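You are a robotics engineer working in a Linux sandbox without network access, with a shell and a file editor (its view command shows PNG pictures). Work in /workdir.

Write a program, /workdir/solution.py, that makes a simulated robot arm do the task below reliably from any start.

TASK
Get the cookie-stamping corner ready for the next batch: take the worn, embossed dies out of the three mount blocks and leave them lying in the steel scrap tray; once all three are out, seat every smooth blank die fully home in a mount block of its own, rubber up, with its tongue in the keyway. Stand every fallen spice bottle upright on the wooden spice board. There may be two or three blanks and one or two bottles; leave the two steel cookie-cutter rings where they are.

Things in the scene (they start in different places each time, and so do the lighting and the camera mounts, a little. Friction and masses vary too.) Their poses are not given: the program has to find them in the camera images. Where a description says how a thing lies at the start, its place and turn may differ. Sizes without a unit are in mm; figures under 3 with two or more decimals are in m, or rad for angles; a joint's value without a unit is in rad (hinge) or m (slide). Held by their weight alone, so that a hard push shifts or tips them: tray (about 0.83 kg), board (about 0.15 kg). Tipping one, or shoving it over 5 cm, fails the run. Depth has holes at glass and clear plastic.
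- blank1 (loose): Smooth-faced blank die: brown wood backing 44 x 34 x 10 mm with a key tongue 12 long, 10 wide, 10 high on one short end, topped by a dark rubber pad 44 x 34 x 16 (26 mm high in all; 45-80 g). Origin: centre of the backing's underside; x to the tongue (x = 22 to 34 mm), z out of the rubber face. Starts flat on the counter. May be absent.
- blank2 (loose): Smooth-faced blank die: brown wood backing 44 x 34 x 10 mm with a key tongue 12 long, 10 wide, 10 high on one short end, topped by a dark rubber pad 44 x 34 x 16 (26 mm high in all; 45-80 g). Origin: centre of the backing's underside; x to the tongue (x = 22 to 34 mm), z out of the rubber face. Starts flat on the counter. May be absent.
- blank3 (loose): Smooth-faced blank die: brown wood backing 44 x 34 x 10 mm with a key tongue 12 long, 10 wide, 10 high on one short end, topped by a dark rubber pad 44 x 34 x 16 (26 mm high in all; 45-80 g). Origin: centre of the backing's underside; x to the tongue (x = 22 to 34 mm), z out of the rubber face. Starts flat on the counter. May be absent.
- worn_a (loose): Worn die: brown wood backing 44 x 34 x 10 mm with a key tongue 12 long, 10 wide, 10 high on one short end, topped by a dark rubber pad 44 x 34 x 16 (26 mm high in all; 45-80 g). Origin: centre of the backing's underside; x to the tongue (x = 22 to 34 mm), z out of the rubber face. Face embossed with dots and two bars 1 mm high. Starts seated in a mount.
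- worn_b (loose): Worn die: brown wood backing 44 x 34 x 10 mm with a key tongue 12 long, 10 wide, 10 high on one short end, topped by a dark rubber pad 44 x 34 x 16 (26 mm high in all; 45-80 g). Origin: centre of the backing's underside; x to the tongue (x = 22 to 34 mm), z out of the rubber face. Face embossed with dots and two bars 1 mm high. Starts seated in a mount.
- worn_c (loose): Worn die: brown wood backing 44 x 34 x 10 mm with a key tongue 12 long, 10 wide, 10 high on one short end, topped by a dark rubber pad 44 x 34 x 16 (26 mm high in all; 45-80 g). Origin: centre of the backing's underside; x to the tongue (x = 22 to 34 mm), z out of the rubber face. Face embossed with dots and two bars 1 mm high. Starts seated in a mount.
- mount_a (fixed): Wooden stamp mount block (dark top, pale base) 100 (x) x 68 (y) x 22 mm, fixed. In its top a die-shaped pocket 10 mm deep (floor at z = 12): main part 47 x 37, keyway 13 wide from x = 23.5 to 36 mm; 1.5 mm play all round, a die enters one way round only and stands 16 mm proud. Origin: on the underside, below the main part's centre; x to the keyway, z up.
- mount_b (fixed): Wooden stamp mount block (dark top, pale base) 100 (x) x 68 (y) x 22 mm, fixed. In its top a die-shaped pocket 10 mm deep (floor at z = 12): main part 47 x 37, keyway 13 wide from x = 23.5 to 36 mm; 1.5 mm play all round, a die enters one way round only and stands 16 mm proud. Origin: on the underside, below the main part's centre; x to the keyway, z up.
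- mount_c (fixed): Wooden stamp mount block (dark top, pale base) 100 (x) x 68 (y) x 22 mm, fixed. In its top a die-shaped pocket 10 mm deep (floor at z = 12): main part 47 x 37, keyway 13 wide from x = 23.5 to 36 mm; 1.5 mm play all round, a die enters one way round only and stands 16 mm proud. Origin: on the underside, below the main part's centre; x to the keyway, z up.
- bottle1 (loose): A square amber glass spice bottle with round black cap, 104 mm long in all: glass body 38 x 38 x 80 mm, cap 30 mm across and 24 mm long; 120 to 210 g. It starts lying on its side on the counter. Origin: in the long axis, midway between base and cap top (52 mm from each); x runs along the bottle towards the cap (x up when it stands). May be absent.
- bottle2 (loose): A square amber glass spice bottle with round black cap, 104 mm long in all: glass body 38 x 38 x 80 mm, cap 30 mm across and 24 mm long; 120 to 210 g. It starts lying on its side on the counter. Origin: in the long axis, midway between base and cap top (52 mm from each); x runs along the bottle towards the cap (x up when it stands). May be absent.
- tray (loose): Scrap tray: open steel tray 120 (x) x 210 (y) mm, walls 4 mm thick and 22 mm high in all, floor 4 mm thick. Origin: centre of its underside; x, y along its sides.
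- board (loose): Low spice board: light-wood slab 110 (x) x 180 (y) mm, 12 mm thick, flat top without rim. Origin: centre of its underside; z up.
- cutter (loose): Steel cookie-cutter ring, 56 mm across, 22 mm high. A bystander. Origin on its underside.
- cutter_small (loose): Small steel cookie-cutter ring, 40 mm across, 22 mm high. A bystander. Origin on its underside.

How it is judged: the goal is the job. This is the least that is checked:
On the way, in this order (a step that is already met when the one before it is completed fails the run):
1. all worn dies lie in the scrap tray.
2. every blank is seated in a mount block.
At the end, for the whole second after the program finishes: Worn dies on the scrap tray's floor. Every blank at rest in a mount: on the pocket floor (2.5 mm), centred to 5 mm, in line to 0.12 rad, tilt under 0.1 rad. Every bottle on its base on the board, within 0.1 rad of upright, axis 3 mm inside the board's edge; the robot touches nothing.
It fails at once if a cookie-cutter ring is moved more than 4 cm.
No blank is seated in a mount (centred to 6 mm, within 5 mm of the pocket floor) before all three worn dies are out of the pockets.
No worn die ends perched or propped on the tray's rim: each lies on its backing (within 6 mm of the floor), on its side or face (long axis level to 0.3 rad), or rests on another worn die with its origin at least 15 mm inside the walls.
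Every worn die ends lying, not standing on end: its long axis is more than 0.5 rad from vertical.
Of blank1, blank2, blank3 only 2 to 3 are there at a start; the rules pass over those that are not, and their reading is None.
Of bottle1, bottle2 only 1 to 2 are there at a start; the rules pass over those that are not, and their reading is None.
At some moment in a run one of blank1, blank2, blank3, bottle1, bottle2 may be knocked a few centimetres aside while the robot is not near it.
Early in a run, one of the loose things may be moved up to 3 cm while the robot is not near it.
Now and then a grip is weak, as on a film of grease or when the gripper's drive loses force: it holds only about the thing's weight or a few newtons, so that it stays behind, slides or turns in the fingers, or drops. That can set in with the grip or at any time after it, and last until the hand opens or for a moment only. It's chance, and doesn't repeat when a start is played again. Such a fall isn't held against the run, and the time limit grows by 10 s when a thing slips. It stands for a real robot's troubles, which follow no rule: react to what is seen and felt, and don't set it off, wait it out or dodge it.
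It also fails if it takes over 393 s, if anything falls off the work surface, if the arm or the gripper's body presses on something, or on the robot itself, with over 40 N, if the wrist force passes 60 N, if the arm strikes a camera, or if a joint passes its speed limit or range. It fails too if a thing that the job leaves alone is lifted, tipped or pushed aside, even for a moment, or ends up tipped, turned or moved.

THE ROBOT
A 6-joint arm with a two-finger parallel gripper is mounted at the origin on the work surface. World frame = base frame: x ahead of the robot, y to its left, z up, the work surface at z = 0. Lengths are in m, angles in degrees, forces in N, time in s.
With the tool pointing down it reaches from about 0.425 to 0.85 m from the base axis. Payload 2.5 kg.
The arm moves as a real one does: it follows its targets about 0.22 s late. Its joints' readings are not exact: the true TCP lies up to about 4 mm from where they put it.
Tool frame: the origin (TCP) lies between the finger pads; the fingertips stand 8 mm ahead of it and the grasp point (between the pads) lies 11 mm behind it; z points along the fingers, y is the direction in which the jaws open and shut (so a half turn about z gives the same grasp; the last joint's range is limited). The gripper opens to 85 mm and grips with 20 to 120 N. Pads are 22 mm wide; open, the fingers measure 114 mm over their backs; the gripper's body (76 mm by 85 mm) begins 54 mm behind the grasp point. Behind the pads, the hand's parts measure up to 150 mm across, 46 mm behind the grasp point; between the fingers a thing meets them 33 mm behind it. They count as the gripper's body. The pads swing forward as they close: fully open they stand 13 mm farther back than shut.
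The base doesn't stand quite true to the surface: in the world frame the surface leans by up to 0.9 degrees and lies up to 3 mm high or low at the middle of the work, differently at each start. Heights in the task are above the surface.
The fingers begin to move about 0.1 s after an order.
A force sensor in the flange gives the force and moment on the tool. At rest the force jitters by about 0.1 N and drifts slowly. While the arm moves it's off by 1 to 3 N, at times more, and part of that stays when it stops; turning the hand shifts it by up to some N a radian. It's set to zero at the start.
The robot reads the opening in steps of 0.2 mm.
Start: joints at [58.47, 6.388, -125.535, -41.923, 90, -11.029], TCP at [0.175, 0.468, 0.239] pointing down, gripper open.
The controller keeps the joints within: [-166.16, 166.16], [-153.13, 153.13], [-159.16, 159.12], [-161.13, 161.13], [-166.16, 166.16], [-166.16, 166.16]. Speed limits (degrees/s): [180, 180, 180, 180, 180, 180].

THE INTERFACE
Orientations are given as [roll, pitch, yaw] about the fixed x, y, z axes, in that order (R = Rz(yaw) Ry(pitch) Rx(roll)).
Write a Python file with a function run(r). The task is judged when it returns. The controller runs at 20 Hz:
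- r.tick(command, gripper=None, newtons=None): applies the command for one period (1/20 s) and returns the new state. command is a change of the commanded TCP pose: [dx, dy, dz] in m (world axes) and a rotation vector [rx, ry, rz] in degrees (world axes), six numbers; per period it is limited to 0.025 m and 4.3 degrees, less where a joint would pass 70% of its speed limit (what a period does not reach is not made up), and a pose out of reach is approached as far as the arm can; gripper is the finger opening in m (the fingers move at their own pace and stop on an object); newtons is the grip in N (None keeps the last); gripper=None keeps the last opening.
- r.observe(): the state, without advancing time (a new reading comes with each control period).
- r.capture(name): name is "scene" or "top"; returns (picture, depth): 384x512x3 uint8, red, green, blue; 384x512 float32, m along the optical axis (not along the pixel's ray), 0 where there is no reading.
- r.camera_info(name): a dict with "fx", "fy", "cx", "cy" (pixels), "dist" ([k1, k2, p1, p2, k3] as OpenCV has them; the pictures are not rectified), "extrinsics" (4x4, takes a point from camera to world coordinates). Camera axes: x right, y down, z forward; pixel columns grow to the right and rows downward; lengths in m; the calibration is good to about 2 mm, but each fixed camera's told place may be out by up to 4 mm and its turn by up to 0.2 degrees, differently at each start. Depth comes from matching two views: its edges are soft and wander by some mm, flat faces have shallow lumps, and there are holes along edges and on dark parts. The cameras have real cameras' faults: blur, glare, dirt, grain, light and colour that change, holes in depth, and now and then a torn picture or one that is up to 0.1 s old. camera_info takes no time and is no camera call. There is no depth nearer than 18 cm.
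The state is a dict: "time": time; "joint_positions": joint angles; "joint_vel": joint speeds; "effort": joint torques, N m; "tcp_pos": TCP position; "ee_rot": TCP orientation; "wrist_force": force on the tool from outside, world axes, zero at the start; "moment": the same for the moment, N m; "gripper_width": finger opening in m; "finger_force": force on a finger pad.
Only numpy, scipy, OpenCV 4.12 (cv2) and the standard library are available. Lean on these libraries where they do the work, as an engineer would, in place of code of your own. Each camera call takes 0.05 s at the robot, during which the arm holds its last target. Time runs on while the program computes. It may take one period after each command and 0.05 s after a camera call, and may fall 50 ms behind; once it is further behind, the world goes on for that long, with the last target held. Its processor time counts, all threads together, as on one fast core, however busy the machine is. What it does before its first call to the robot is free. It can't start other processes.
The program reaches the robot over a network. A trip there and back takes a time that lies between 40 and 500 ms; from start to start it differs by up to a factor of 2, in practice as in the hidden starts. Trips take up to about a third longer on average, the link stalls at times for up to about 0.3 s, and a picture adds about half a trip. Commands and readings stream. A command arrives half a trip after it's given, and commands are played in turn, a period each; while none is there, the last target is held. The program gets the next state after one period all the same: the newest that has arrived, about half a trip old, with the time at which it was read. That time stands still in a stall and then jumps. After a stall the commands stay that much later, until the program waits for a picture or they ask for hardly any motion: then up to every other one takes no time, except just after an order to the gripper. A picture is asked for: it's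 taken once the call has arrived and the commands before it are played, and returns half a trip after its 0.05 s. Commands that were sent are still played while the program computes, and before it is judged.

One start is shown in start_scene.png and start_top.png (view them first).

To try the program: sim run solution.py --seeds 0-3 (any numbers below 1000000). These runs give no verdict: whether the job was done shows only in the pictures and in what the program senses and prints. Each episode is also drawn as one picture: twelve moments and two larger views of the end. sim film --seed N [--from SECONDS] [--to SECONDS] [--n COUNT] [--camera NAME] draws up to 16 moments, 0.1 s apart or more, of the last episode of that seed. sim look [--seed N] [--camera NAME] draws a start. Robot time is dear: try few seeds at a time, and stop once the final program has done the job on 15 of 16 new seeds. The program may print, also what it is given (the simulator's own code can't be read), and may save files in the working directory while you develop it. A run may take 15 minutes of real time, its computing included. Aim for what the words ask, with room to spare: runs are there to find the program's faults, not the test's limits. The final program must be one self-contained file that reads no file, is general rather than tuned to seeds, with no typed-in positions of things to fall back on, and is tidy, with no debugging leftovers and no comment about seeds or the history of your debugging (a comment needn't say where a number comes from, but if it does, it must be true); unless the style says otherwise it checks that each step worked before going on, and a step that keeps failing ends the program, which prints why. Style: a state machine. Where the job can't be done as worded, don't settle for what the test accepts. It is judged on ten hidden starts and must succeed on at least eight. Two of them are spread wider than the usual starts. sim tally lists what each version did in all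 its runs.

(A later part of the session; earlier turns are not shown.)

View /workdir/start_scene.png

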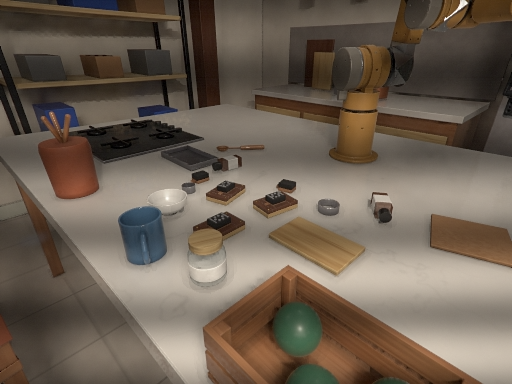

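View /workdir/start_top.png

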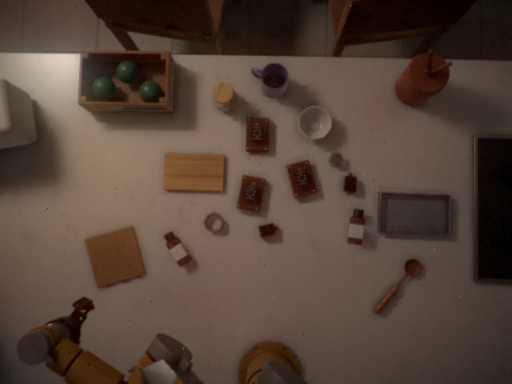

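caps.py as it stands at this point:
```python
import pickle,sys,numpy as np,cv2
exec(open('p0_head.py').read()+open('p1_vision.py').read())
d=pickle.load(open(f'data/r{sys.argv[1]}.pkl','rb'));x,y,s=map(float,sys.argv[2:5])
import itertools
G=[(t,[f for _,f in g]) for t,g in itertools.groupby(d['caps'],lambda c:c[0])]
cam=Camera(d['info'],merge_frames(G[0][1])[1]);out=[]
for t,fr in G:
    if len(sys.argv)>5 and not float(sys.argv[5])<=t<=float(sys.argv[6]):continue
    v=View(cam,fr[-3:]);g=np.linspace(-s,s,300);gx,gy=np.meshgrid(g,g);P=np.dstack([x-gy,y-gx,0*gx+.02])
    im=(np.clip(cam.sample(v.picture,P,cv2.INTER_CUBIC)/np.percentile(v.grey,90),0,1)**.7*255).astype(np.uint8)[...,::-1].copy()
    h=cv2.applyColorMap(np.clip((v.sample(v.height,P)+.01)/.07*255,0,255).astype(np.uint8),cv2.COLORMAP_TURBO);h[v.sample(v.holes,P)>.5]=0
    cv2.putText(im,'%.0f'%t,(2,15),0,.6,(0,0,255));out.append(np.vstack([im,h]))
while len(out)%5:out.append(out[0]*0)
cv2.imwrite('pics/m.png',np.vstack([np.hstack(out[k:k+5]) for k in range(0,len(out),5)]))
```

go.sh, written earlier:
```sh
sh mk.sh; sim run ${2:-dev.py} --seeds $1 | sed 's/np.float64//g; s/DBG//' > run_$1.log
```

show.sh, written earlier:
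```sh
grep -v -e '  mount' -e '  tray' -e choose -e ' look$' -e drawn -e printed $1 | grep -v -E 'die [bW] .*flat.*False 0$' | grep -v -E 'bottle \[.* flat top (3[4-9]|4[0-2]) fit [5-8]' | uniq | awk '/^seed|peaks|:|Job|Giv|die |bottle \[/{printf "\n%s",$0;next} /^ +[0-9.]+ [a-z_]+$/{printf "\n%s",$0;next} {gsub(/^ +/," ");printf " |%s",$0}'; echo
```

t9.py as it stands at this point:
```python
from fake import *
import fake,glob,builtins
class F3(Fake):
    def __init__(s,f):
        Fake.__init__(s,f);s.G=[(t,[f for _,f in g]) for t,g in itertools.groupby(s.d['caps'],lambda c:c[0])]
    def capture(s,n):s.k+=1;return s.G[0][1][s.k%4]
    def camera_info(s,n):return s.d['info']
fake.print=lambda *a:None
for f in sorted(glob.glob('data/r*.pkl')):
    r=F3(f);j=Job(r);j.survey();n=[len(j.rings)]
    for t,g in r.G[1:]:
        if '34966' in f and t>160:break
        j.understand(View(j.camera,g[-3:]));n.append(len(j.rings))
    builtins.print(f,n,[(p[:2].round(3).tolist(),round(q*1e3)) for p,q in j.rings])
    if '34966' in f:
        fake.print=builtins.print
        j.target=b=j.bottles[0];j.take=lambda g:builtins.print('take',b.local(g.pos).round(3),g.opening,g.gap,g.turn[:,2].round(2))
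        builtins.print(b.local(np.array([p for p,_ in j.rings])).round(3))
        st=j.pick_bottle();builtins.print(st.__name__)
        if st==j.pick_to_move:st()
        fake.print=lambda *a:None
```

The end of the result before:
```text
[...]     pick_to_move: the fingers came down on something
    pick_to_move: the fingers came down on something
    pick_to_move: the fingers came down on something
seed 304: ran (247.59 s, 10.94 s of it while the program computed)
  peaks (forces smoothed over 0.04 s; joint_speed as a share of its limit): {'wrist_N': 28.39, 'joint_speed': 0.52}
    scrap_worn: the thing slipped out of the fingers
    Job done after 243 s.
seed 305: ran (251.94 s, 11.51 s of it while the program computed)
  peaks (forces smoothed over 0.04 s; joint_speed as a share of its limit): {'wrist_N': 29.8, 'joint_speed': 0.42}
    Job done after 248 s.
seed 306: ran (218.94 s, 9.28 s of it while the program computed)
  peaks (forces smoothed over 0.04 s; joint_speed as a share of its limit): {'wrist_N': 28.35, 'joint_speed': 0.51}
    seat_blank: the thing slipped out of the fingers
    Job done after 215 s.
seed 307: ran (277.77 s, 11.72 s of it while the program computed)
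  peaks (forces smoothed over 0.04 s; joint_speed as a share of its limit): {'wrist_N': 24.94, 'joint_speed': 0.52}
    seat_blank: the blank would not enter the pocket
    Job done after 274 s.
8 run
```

```bash
cd /workdir && grep 'seed 303 drawn' f3.log; cp $(grep 'seed 303 drawn' f3.log | awk '{print $NF}') pics/m2.png; sim film --seed 303 --from 140 --to 166.4 --n 16 --camera scene;  sh go.sh 303 >/dev/null 2>&1; sh show.sh run_303.log
```

View /workdir/pics/m2.png

```text
seed 303 drawn, picture: /workdir/pics/film_62_303.png
picture: /workdir/pics/part_5_303.png

seed 303: ran (272.67 s, 13.57 s of it while the program computed)
  peaks (forces smoothed over 0.04 s; joint_speed as a share of its limit): {'wrist_N': 28.26, 'joint_speed': 0.53}
     1.8 locate_pocket | room 15 -1 | offset [-4.8  3.2 -2.8]
     22.4 pull_worn
     24.9 scrap_worn | early 0.1 False
     36.6 locate_pocket | room 24 1 | offset [-4.1  3.4 -3. ]
     54.0 pull_worn
     56.4 scrap_worn
    scrap_worn: the thing slipped out of the fingers
     56.9 recover | lost at [0.69  0.011 0.044]
     60.6 pick_worn | width 32.0 force 64
     71.0 scrap_worn
    scrap_worn: the thing slipped out of the fingers
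     71.5 recover | lost at [0.69  0.011 0.044]
     75.2 pick_worn | width 32.0 force 64
     85.6 scrap_worn | early 0.3 False
     98.0 locate_pocket | room 13 -1 | offset [-6.2  2.5 -2.9]
     115.2 pull_worn
     117.4 scrap_worn | early 0.1 False
     129.9 pick_blank | gaps [((36.0), 50), ((62.2), 60)] | squeeze 43.4 | width 32.1 force 64
     147.1 seat_blank | seat 0 0 early -0.9 False
     158.8 pick_blank | gaps [((95.4), 50), ((83.2), 60)] | squeeze 43.4 | width 32.1 force 64
     176.3 seat_blank | seat 0 0 early -0.5 False
     190.9 pick_blank | gaps [None, ((23.7), 60)]
     190.9 pick_to_move | width 32.0 force 64
     201.1 put_down | early 0.6 False
       die b [ 0.461 -0.175  0.   ] 24 flat top 26 fit 4.1 emb 0.006 True [0.0039 0.0037 0.1707]
     212.1 pick_blank | gaps [((24.6), 50), ((23.1), 60)] | squeeze 43.4 | width 32.0 force 64
     228.6 seat_blank | seat 0 0 early -0.2 False
     240.8 pick_bottle | roll gap 7 [-38.  43. -99. -18.  80. -15.] [ 11.  70. -99. -94. 143. -72.] | width 36.9 force 66
     253.3 stand_bottle | early 3.3 False
       bottle [0.579 0.391 0.   ] 0 standing top 114 fit 0.0
    Job done after 269 s.
    peaks [(110, 29)] | id 61620 maxF at 110.725 |1 run
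```

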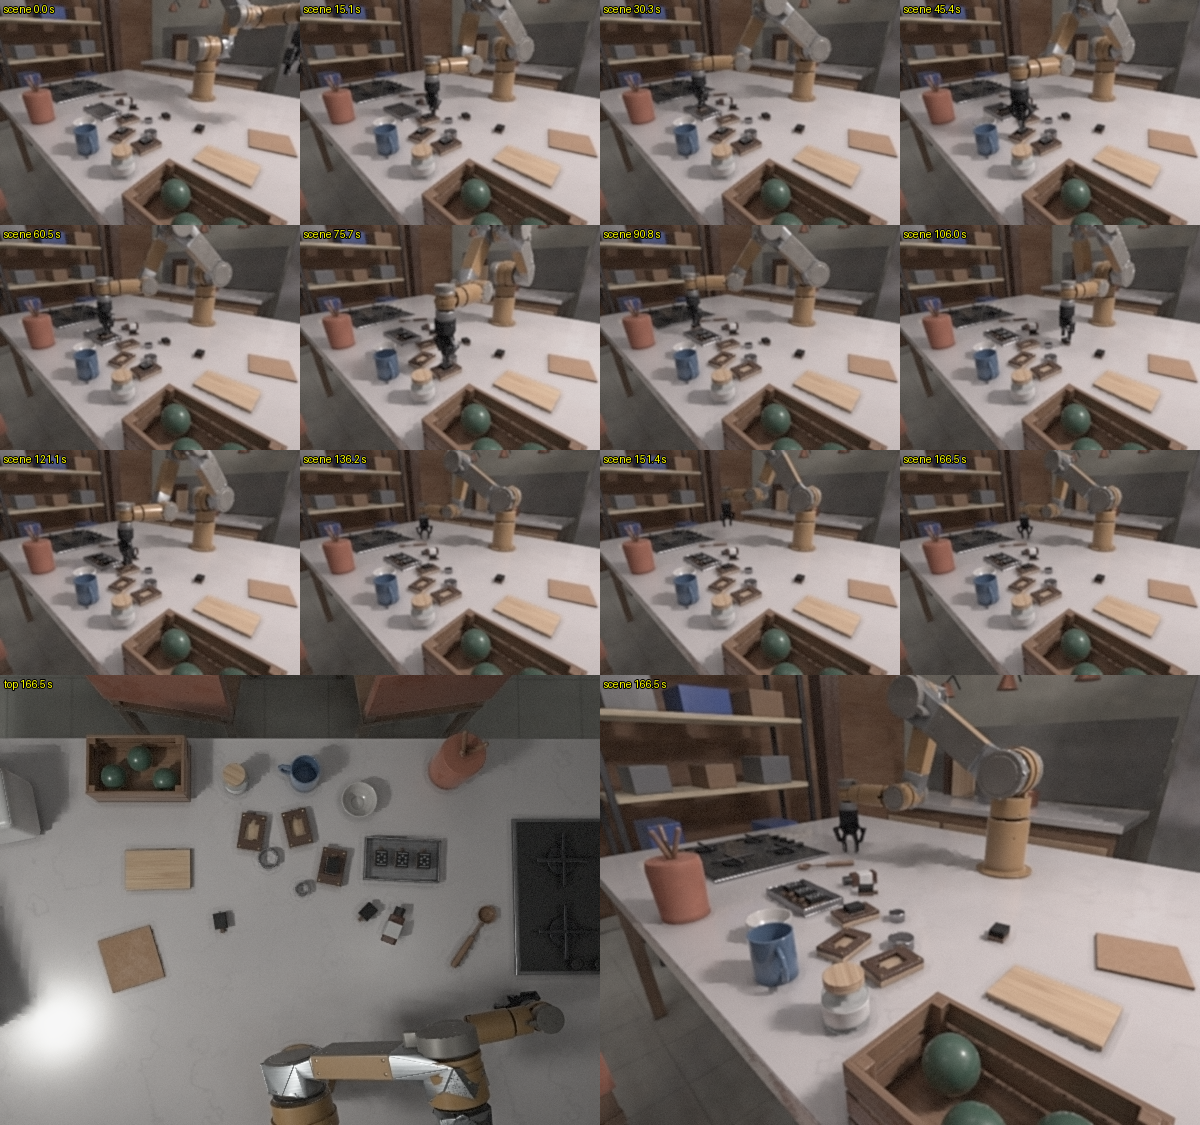

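```bash
cd /workdir && cat > t11.py <<'E'
exec(open('t9.py').read().split("fake.print=lambda")[0])
fake.print=lambda *a:None
of=View.find_dies;L=[]
def fd(v,support,ignore,suspect):
    D=of(v,support,ignore,suspect);h=v.plan(v.height,0.)-support
    for d in D:
        a=near(d.pos,.06)&~near(d.pos,.035)
        L.append((d.pos[:2].round(2).tolist(),d.lie,round(d.misfit,1),round(np.percentile(h[a],25)/MM,1),int((d.covers(GRID,.052,.042)&suspect).sum())))
    return D
View.find_dies=fd
for f in sorted(glob.glob('data/r*.pkl')):
    r=F3(f);j=Job(r);j.survey()
    for t,g in r.G[1:]:j.understand(View(j.camera,g[-3:]))
    builtins.print(f,len(L),'max floor',max(l[3] for l in L),[l for l in L if abs(l[0][1])>.52 or l[3]>2.5 or l[0][0]>.76 or l[0][0]<.33]);L.clear()
E
python3 t11.py; python3 caps.py 61620 0.3 -0.58 0.15 0 170
```

View /workdir/pics/m.png

```text
data/r11811.pkl 35 max floor 0.4 [([0.22, -0.56], 'flat', np.float64(27.4), np.float64(-1.9), 62), ([0.2, 0.5], 'flat', np.float64(26.3), np.float64(-1.7), 74), ([0.23, 0.55], 'flat', np.float64(27.2), np.float64(-1.1), 73), ([0.22, -0.56], 'flat', np.float64(27.6), np.float64(-2.6), 68), ([0.21, 0.5], 'flat', np.float64(25.8), np.float64(-2.1), 73), ([0.23, 0.55], 'flat', np.float64(27.2), np.float64(-0.5), 84)]
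data/r3028.pkl 26 max floor 0.3 [([0.23, 0.55], 'flat', np.float64(28.9), np.float64(-1.3), 63), ([0.22, 0.51], 'flat', np.float64(26.0), np.float64(0.3), 71), ([0.23, 0.55], 'flat', np.float64(28.2), np.float64(-1.8), 61), ([0.2, 0.52], 'end', np.float64(26.0), np.float64(-0.4), 135), ([0.21, 0.5], 'flat', np.float64(28.7), np.float64(-0.3), 78), ([0.22, 0.54], 'end', np.float64(26.0), np.float64(-1.1), 111)]
data/r34966.pkl 30 max floor 0.2 [([0.22, -0.56], 'flat', np.float64(26.9), np.float64(-0.7), 68), ([0.22, -0.56], 'flat', np.float64(27.1), np.float64(-0.5), 64), ([0.22, -0.56], 'flat', np.float64(27.5), np.float64(-0.6), 69)]
data/r40313.pkl 19 max floor -0.4 [([0.22, -0.55], 'flat', np.float64(27.0), np.float64(-1.5), 78), ([0.22, -0.56], 'flat', np.float64(27.5), np.float64(-1.5), 74)]
data/r43356.pkl 39 max floor 0.5 [([0.23, 0.55], 'flat', np.float64(27.0), np.float64(-0.4), 61), ([0.2, 0.5], 'flat', np.float64(27.0), np.float64(-1.1), 89), ([0.22, -0.56], 'flat', np.float64(26.3), np.float64(-0.5), 69)]
data/r47648.pkl 44 max floor 0.3 [([0.23, -0.56], 'flat', np.float64(27.2), np.float64(-1.2), 62), ([0.2, -0.51], 'flat', np.float64(27.2), np.float64(-1.6), 86), ([0.23, -0.56], 'flat', np.float64(27.4), np.float64(-0.6), 67), ([0.2, -0.51], 'flat', np.float64(27.1), np.float64(-1.8), 91), ([0.23, -0.56], 'flat', np.float64(26.1), np.float64(-1.1), 63), ([0.2, -0.51], 'flat', np.float64(26.6), np.float64(-2.0), 85), ([0.22, -0.56], 'flat', np.float64(27.4), np.float64(-1.3), 61), ([0.2, 0.5], 'flat', np.float64(26.7), np.float64(-1.2), 79), ([0.22, 0.54], 'end', np.float64(24.9), np.float64(-1.0), 99), ([0.22, 0.5], 'flat', np.float64(26.4), np.float64(-0.5), 76), ([0.22, 0.54], 'end', np.float64(24.7), np.float64(-0.9), 93)]
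data/r50474.pkl 49 max floor 0.4 [([0.2, 0.5], 'flat', np.float64(27.2), np.float64(-0.4), 84), ([0.21, 0.54], 'end', np.float64(25.5), np.float64(-1.2), 105), ([0.21, -0.56], 'flat', np.float64(26.2), np.float64(-1.5), 71), ([0.2, 0.5], 'flat', np.float64(26.6), np.float64(-0.2), 83), ([0.23, 0.55], 'flat', np.float64(26.2), np.float64(-0.3), 78)]
data/r60779.pkl 34 max floor -0.3 [([0.23, -0.56], 'flat', np.float64(26.4), np.float64(-1.1), 75), ([0.2, -0.51], 'flat', np.float64(27.5), np.float64(-0.6), 87), ([0.22, -0.56], 'flat', np.float64(27.0), np.float64(-0.5), 74), ([0.2, -0.51], 'flat', np.float64(26.7), np.float64(-0.3), 90)]
data/r61620.pkl 50 max floor 0.1 [([0.22, -0.55], 'flat', np.float64(26.3), np.float64(-1.3), 75), ([0.22, -0.56], 'flat', np.float64(26.4), np.float64(-0.6), 66), ([0.22, -0.56], 'flat', np.float64(26.4), np.float64(-1.5), 69), ([0.22, 0.56], 'flat', np.float64(28.0), np.float64(0.0), 60), ([0.23, 0.52], 'flat', np.float64(25.8), np.float64(0.1), 100)]
data/r6228.pkl 44 max floor -0.2 [([0.22, -0.56], 'flat', np.float64(25.1), np.float64(-0.4), 60)]
data/r63333.pkl 47 max floor 0.3 [([0.23, -0.56], 'flat', np.float64(26.6), np.float64(0.3), 73), ([0.21, -0.51], 'flat', np.float64(27.0), np.float64(-1.2), 80)]
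data/r70945.pkl 34 max floor -0.2 [([0.2, 0.5], 'flat', np.float64(26.8), np.float64(-2.0), 70), ([0.22, 0.54], 'side', np.float64(26.7), np.float64(-0.7), 114), ([0.21, 0.5], 'flat', np.float64(27.3), np.float64(-2.0), 74), ([0.22, 0.54], 'side', np.float64(26.2), np.float64(-0.8), 129)]
data/r73939.pkl 57 max floor 0.9 [([0.2, 0.5], 'flat', np.float64(27.4), np.float64(-0.9), 83), ([0.21, 0.54], 'end', np.float64(25.9), np.float64(-2.5), 92), ([0.22, -0.56], 'flat', np.float64(25.9), np.float64(0.9), 67), ([0.21, -0.51], 'flat', np.float64(26.4), np.float64(-0.3), 89), ([0.22, -0.57], 'flat', np.float64(25.3), np.float64(0.6), 71), ([0.21, -0.51], 'flat', np.float64(27.3), np.float64(-0.3), 84)]
data/r7425.pkl 35 max floor 0.5 [([0.2, -0.53], 'side', np.float64(28.2), np.float64(-1.2), 143), ([0.2, -0.5], 'flat', np.float64(28.3), np.float64(-1.9), 87), ([0.22, -0.55], 'flat', np.float64(26.0), np.float64(-1.6), 73), ([0.22, -0.55], 'flat', np.float64(28.1), np.float64(-1.1), 66), ([0.23, 0.56], 'flat', np.float64(28.1), np.float64(-0.1), 69), ([0.22, 0.52], 'flat', np.float64(26.7), np.float64(0.1), 96)]
data/r81573.pkl 48 max floor 0.7 [([0.22, -0.55], 'flat', np.float64(26.4), np.float64(0.1), 61), ([0.22, -0.55], 'flat', np.float64(26.9), np.float64(-0.7), 60), ([0.22, -0.55], 'flat', np.float64(27.1), np.float64(-1.2), 69), ([0.22, -0.55], 'flat', np.float64(26.3), np.float64(-0.9), 64), ([0.23, 0.55], 'flat', np.float64(27.0), np.float64(-0.2), 61), ([0.22, 0.5], 'flat', np.float64(26.3), np.float64(-0.8), 81)]
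data/r91479.pkl 61 max floor 0.5 [([0.22, -0.56], 'flat', np.float64(26.2), np.float64(-0.2), 62), ([0.22, -0.55], 'flat', np.float64(27.9), np.float64(-0.4), 68), ([0.2, -0.5], 'flat', np.float64(27.6), np.float64(-0.5), 77), ([0.22, -0.55], 'flat', np.float64(26.0), np.float64(-0.1), 73), ([0.22, -0.56], 'flat', np.float64(26.8), np.float64(-0.5), 60), ([0.22, -0.55], 'flat', np.float64(26.5), np.float64(0.0), 60), ([0.22, -0.56], 'flat', np.float64(27.7), np.float64(-0.4), 76), ([0.21, -0.51], 'flat', np.float64(26.6), np.float64(-0.9), 75)]
data/r91560.pkl 51 max floor 0.2 [([0.21, -0.55], 'flat', np.float64(27.2), np.float64(-1.5), 67), ([0.22, -0.55], 'flat', np.float64(26.6), np.float64(-1.6), 75), ([0.22, -0.55], 'flat', np.float64(26.4), np.float64(-1.9), 69)]
```

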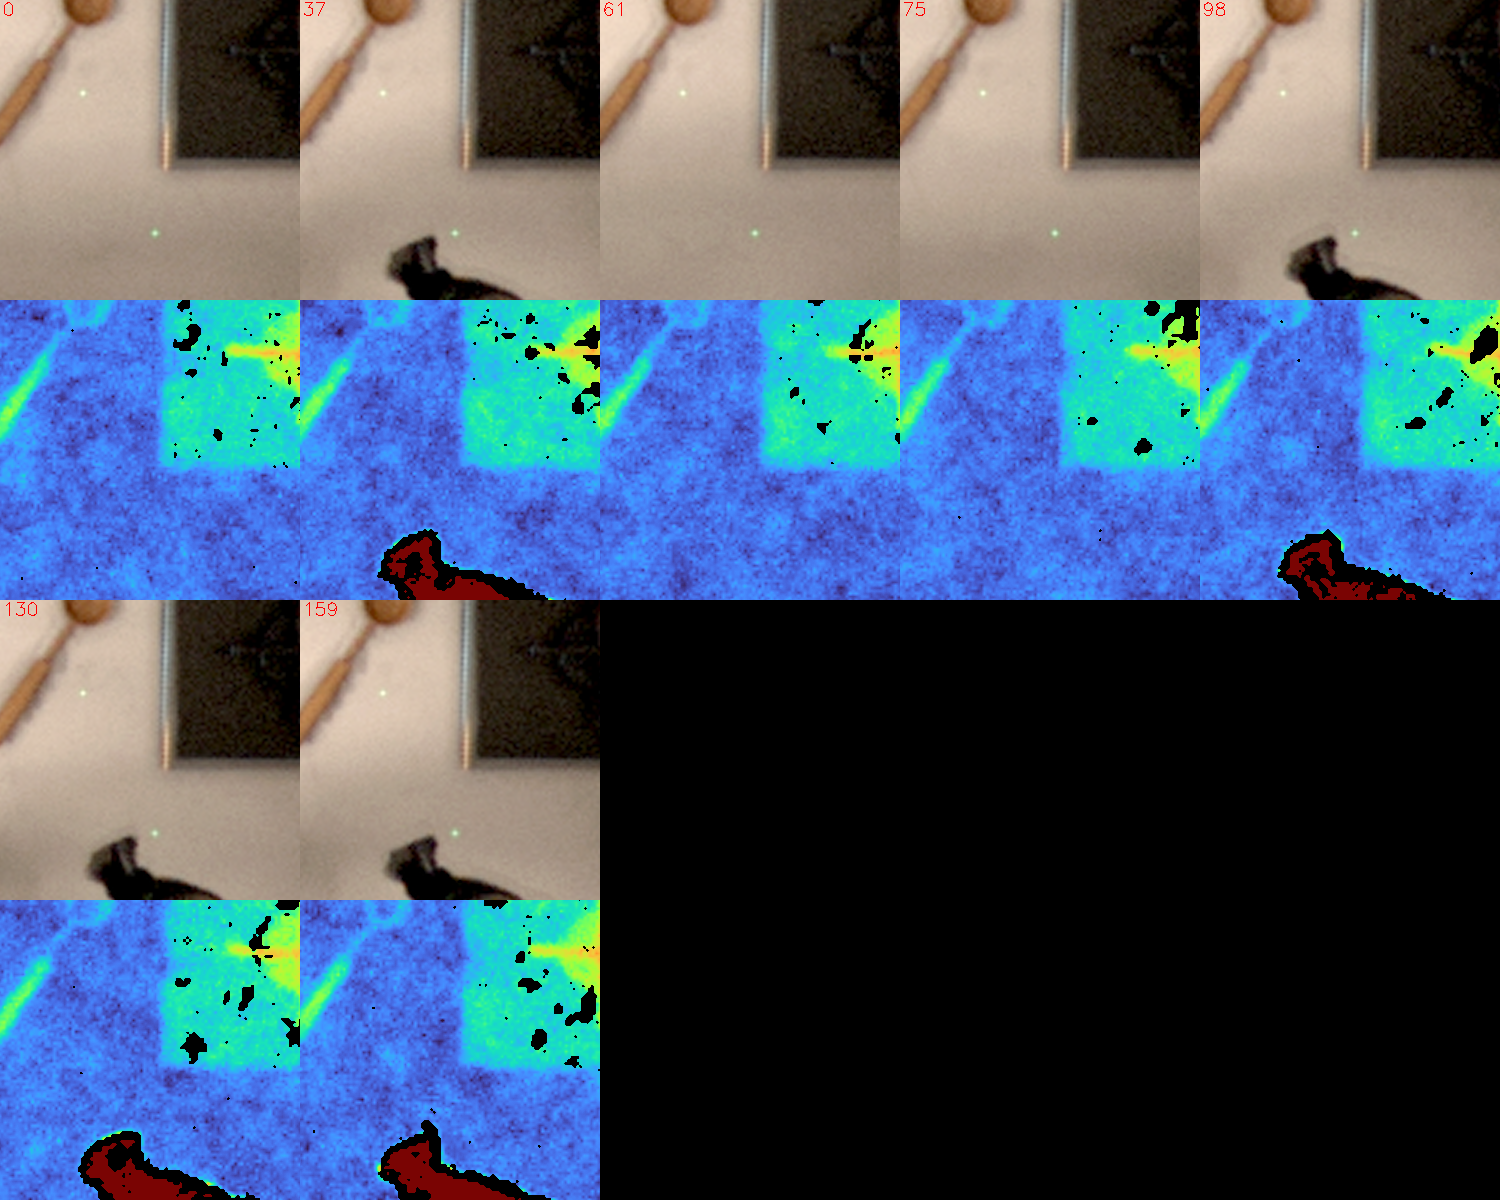

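View /workdir/pics/part_5_303.png

```bash
cd /workdir && grep -e ' die ' -e 'mount' -e ' look' -e 'bottle ' run_303.log | cut -c1-100 | sed -n 1,125p; python3 caps.py 61620 0.5 -0.13 0.15 0 200
```

View /workdir/pics/m.png

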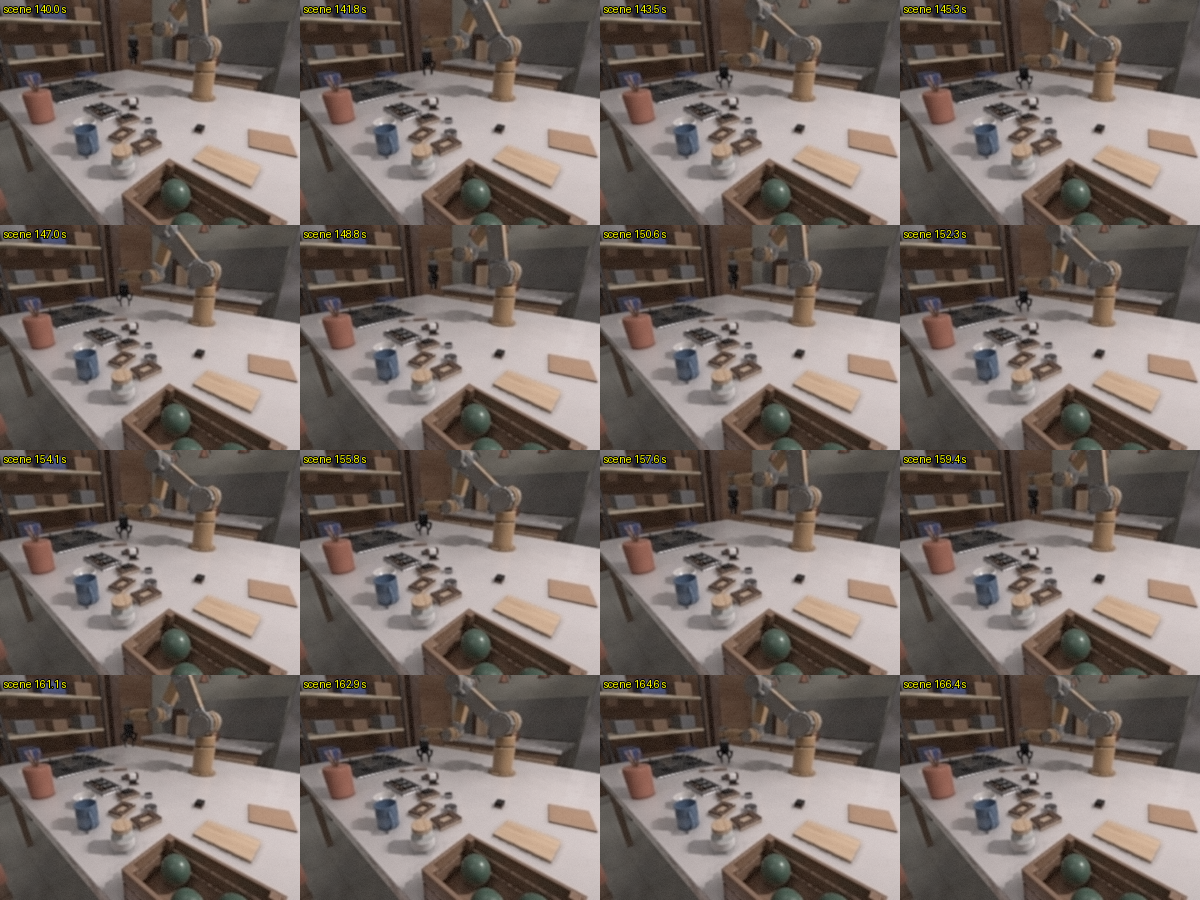

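```text
       mount [0.694 0.008 0.   ] [18. 17. 19. 17.] 2.8
       mount [ 0.586 -0.088  0.   ] [12. 15. 15. 16.] 1.0
       mount [0.685 0.134 0.   ] [17. 18. 21. 19.] 0.3
       die b [0.429 0.028 0.   ] 65 flat top 26 fit 4.0 emb 0.007 False 0
       die b [0.437 0.222 0.   ] -171 flat top 26 fit 6.9 emb 0.006 False 0
       die b [ 0.459 -0.187  0.   ] 134 flat top 26 fit 4.5 emb 0.006 False 0
       bottle [ 0.444 -0.288  0.   ] 336 flat top 38 fit 7.1
     34.1 look
       mount [0.694 0.008 0.   ] [19. 17. 19. 19.] 5.3
       mount [ 0.586 -0.088  0.   ] [-12. -10. -11. -10.] 3.8
       mount [0.685 0.134 0.   ] [18. 18. 19. 19.] 0.5
       die b [0.429 0.028 0.   ] 65 flat top 26 fit 4.2 emb 0.007 False 0
       die b [0.437 0.222 0.   ] -171 flat top 26 fit 5.6 emb 0.006 False 0
       die b [ 0.459 -0.187  0.   ] 135 flat top 26 fit 4.3 emb 0.005 False 0
       die W [ 0.603 -0.284  0.   ] -5 flat top 30 fit 4.3 emb 0.057 False 0
       bottle [ 0.444 -0.291  0.   ] 334 flat top 38 fit 7.2
     58.0 look
       mount [0.694 0.008 0.   ] [16. 16. 16. 17.] 5.3
       mount [ 0.586 -0.088  0.   ] [-10. -10.  -9.  -8.] 6.0
       mount [0.685 0.134 0.   ] [19. 18. 18. 19.] 0.8
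       die b [0.429 0.028 0.   ] 64 flat top 26 fit 4.5 emb 0.006 False 0
       die b [0.438 0.222 0.   ] -171 flat top 26 fit 6.5 emb 0.008 False 0
       die b [ 0.459 -0.187  0.   ] 134 flat top 26 fit 4.4 emb 0.007 False 0
       die W [ 0.603 -0.284  0.   ] -5 flat top 30 fit 4.6 emb 0.076 False 0
       bottle [ 0.423 -0.258  0.   ] 340 flat top 38 fit 6.4
     72.6 look
       mount [0.694 0.008 0.   ] [17. 17. 17. 16.] 5.3
       mount [ 0.586 -0.088  0.   ] [-12. -10. -10. -10.] 9.4
       mount [0.685 0.134 0.   ] [21. 18. 18. 17.] 1.2
       die b [0.429 0.028 0.   ] 64 flat top 26 fit 3.7 emb 0.007 False 0
       die b [0.437 0.222 0.   ] -171 flat top 26 fit 6.7 emb 0.006 False 0
       die b [ 0.459 -0.187  0.   ] 134 flat top 26 fit 4.0 emb 0.007 False 0
       die W [ 0.604 -0.284  0.   ] -4 flat top 30 fit 4.7 emb 0.076 False 0
       bottle [ 0.423 -0.258  0.   ] 340 flat top 38 fit 7.2
     95.4 look
       mount [0.694 0.008 0.   ] [-7. -8. -7. -9.] 7.1
       mount [ 0.586 -0.088  0.   ] [-12. -11. -12.  -9.] 12.3
       mount [0.685 0.134 0.   ] [17. 17. 18. 17.] 1.6
       die b [0.429 0.028 0.   ] 65 flat top 26 fit 4.3 emb 0.008 False 0
       die b [0.437 0.222 0.   ] -171 flat top 26 fit 6.3 emb 0.007 False 0
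       die b [ 0.459 -0.187  0.   ] 135 flat top 26 fit 4.0 emb 0.005 False 0
       die W [ 0.604 -0.285  0.   ] -4 flat top 30 fit 5.2 emb 0.069 False 0
       die W [ 0.609 -0.226  0.   ] -2 flat top 30 fit 4.2 emb 0.069 False 0
       bottle [ 0.423 -0.258  0.   ] 340 flat top 38 fit 7.8
     127.4 look
       mount [0.694 0.008 0.   ] [-7. -8. -7. -9.] 9.3
       mount [ 0.586 -0.088  0.   ] [ -8. -11.  -9.  -9.] 13.9
       mount [0.685 0.134 0.   ] [-5. -7. -8. -5.] 4.6
       die b [0.429 0.028 0.   ] 64 flat top 26 fit 4.3 emb 0.007 False 0
       die b [0.438 0.222 0.   ] -171 flat top 26 fit 6.3 emb 0.007 False 0
       die b [ 0.459 -0.187  0.   ] 134 flat top 26 fit 4.5 emb 0.007 False 0
       die W [ 0.601 -0.342  0.   ] -4 flat top 30 fit 4.3 emb 0.059 False 0
       die W [ 0.603 -0.285  0.   ] -6 flat top 30 fit 4.5 emb 0.069 False 0
       die W [ 0.609 -0.226  0.   ] -3 flat top 30 fit 4.1 emb 0.052 False 0
       bottle [ 0.423 -0.261  0.   ] 338 flat top 38 fit 7.2
     156.2 look
       mount [0.694 0.008 0.   ] [ -9.  -8.  -8. -11.] 12.3
       mount [ 0.586 -0.088  0.   ] [14. 17. 15. 16.] 13.9
       mount [0.685 0.134 0.   ] [-9. -8. -8. -6.] 7.2
       die b [0.437 0.222 0.   ] -171 flat top 26 fit 6.3 emb 0.006 False 0
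       die b [ 0.459 -0.187  0.   ] 135 flat top 26 fit 4.3 emb 0.006 False 0
       die W [ 0.601 -0.342  0.   ] -5 flat top 30 fit 4.1 emb 0.064 False 0
       die W [ 0.604 -0.285  0.   ] -5 flat top 30 fit 5.1 emb 0.075 False 0
       die W [ 0.609 -0.226  0.   ] -3 flat top 30 fit 3.8 emb 0.058 False 0
       bottle [ 0.423 -0.258  0.   ] 340 flat top 38 fit 7.0
     186.8 look
       mount [0.694 0.008 0.   ] [16. 16. 15. 16.] 12.3
       mount [ 0.586 -0.088  0.   ] [12. 15. 15. 17.] 13.9
       mount [0.685 0.134 0.   ] [-6. -6. -8. -6.] 10.5
       die b [ 0.459 -0.187  0.   ] 134 flat top 26 fit 3.8 emb 0.007 False 0
       die W [ 0.601 -0.342  0.   ] -4 flat top 30 fit 4.3 emb 0.061 False 0
       die W [ 0.604 -0.285  0.   ] -7 flat top 30 fit 4.9 emb 0.073 False 0
       die W [ 0.609 -0.226  0.   ] -2 flat top 30 fit 4.4 emb 0.060 False 0
       bottle [ 0.423 -0.258  0.   ] 338 flat top 38 fit 6.5
     209.5 look
       mount [0.694 0.008 0.   ] [18. 16. 17. 17.] 12.3
       mount [ 0.586 -0.088  0.   ] [12. 14. 14. 15.] 13.9
       mount [0.685 0.134 0.   ] [-8. -9. -7. -5.] 13.0
       die b [ 0.461 -0.175  0.   ] 24 flat top 26 fit 4.1 emb 0.006 True [0.0039 0.0037 0.1707]
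       die W [ 0.601 -0.342  0.   ] -6 flat top 30 fit 4.0 emb 0.063 False 0
       die W [ 0.604 -0.285  0.   ] -5 flat top 30 fit 4.4 emb 0.075 False 0
       die W [ 0.609 -0.226  0.   ] -2 flat top 30 fit 5.1 emb 0.069 False 0
       bottle [ 0.423 -0.258  0.   ] 340 flat top 38 fit 6.9
     237.9 look
       mount [0.694 0.008 0.   ] [19. 17. 17. 20.] 12.3
       mount [ 0.586 -0.088  0.   ] [14. 15. 16. 17.] 13.9
       mount [0.685 0.134 0.   ] [18. 18. 17. 18.] 13.0
       die W [ 0.601 -0.342  0.   ] -6 flat top 30 fit 4.6 emb 0.068 False 0
       die W [ 0.6   -0.284  0.   ] -4 flat top 30 fit 4.5 emb 0.076 False 0
       die W [ 0.609 -0.226  0.   ] -3 flat top 30 fit 4.2 emb 0.072 False 0
       bottle [ 0.423 -0.258  0.   ] 340 flat top 38 fit 6.6
     265.8 look
       mount [0.694 0.008 0.   ] [17. 16. 17. 15.] 12.3
       mount [ 0.586 -0.088  0.   ] [13. 14. 14. 15.] 13.9
       mount [0.685 0.134 0.   ] [19. 18. 18. 16.] 13.0
       die W [ 0.601 -0.342  0.   ] -3 flat top 30 fit 4.3 emb 0.062 False 0
       die W [ 0.604 -0.285  0.   ] -7 flat top 30 fit 5.2 emb 0.071 False 0
       die W [ 0.608 -0.226  0.   ] -2 flat top 30 fit 4.1 emb 0.062 False 0
       bottle [0.579 0.391 0.   ] 0 standing top 114 fit 0.0
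```

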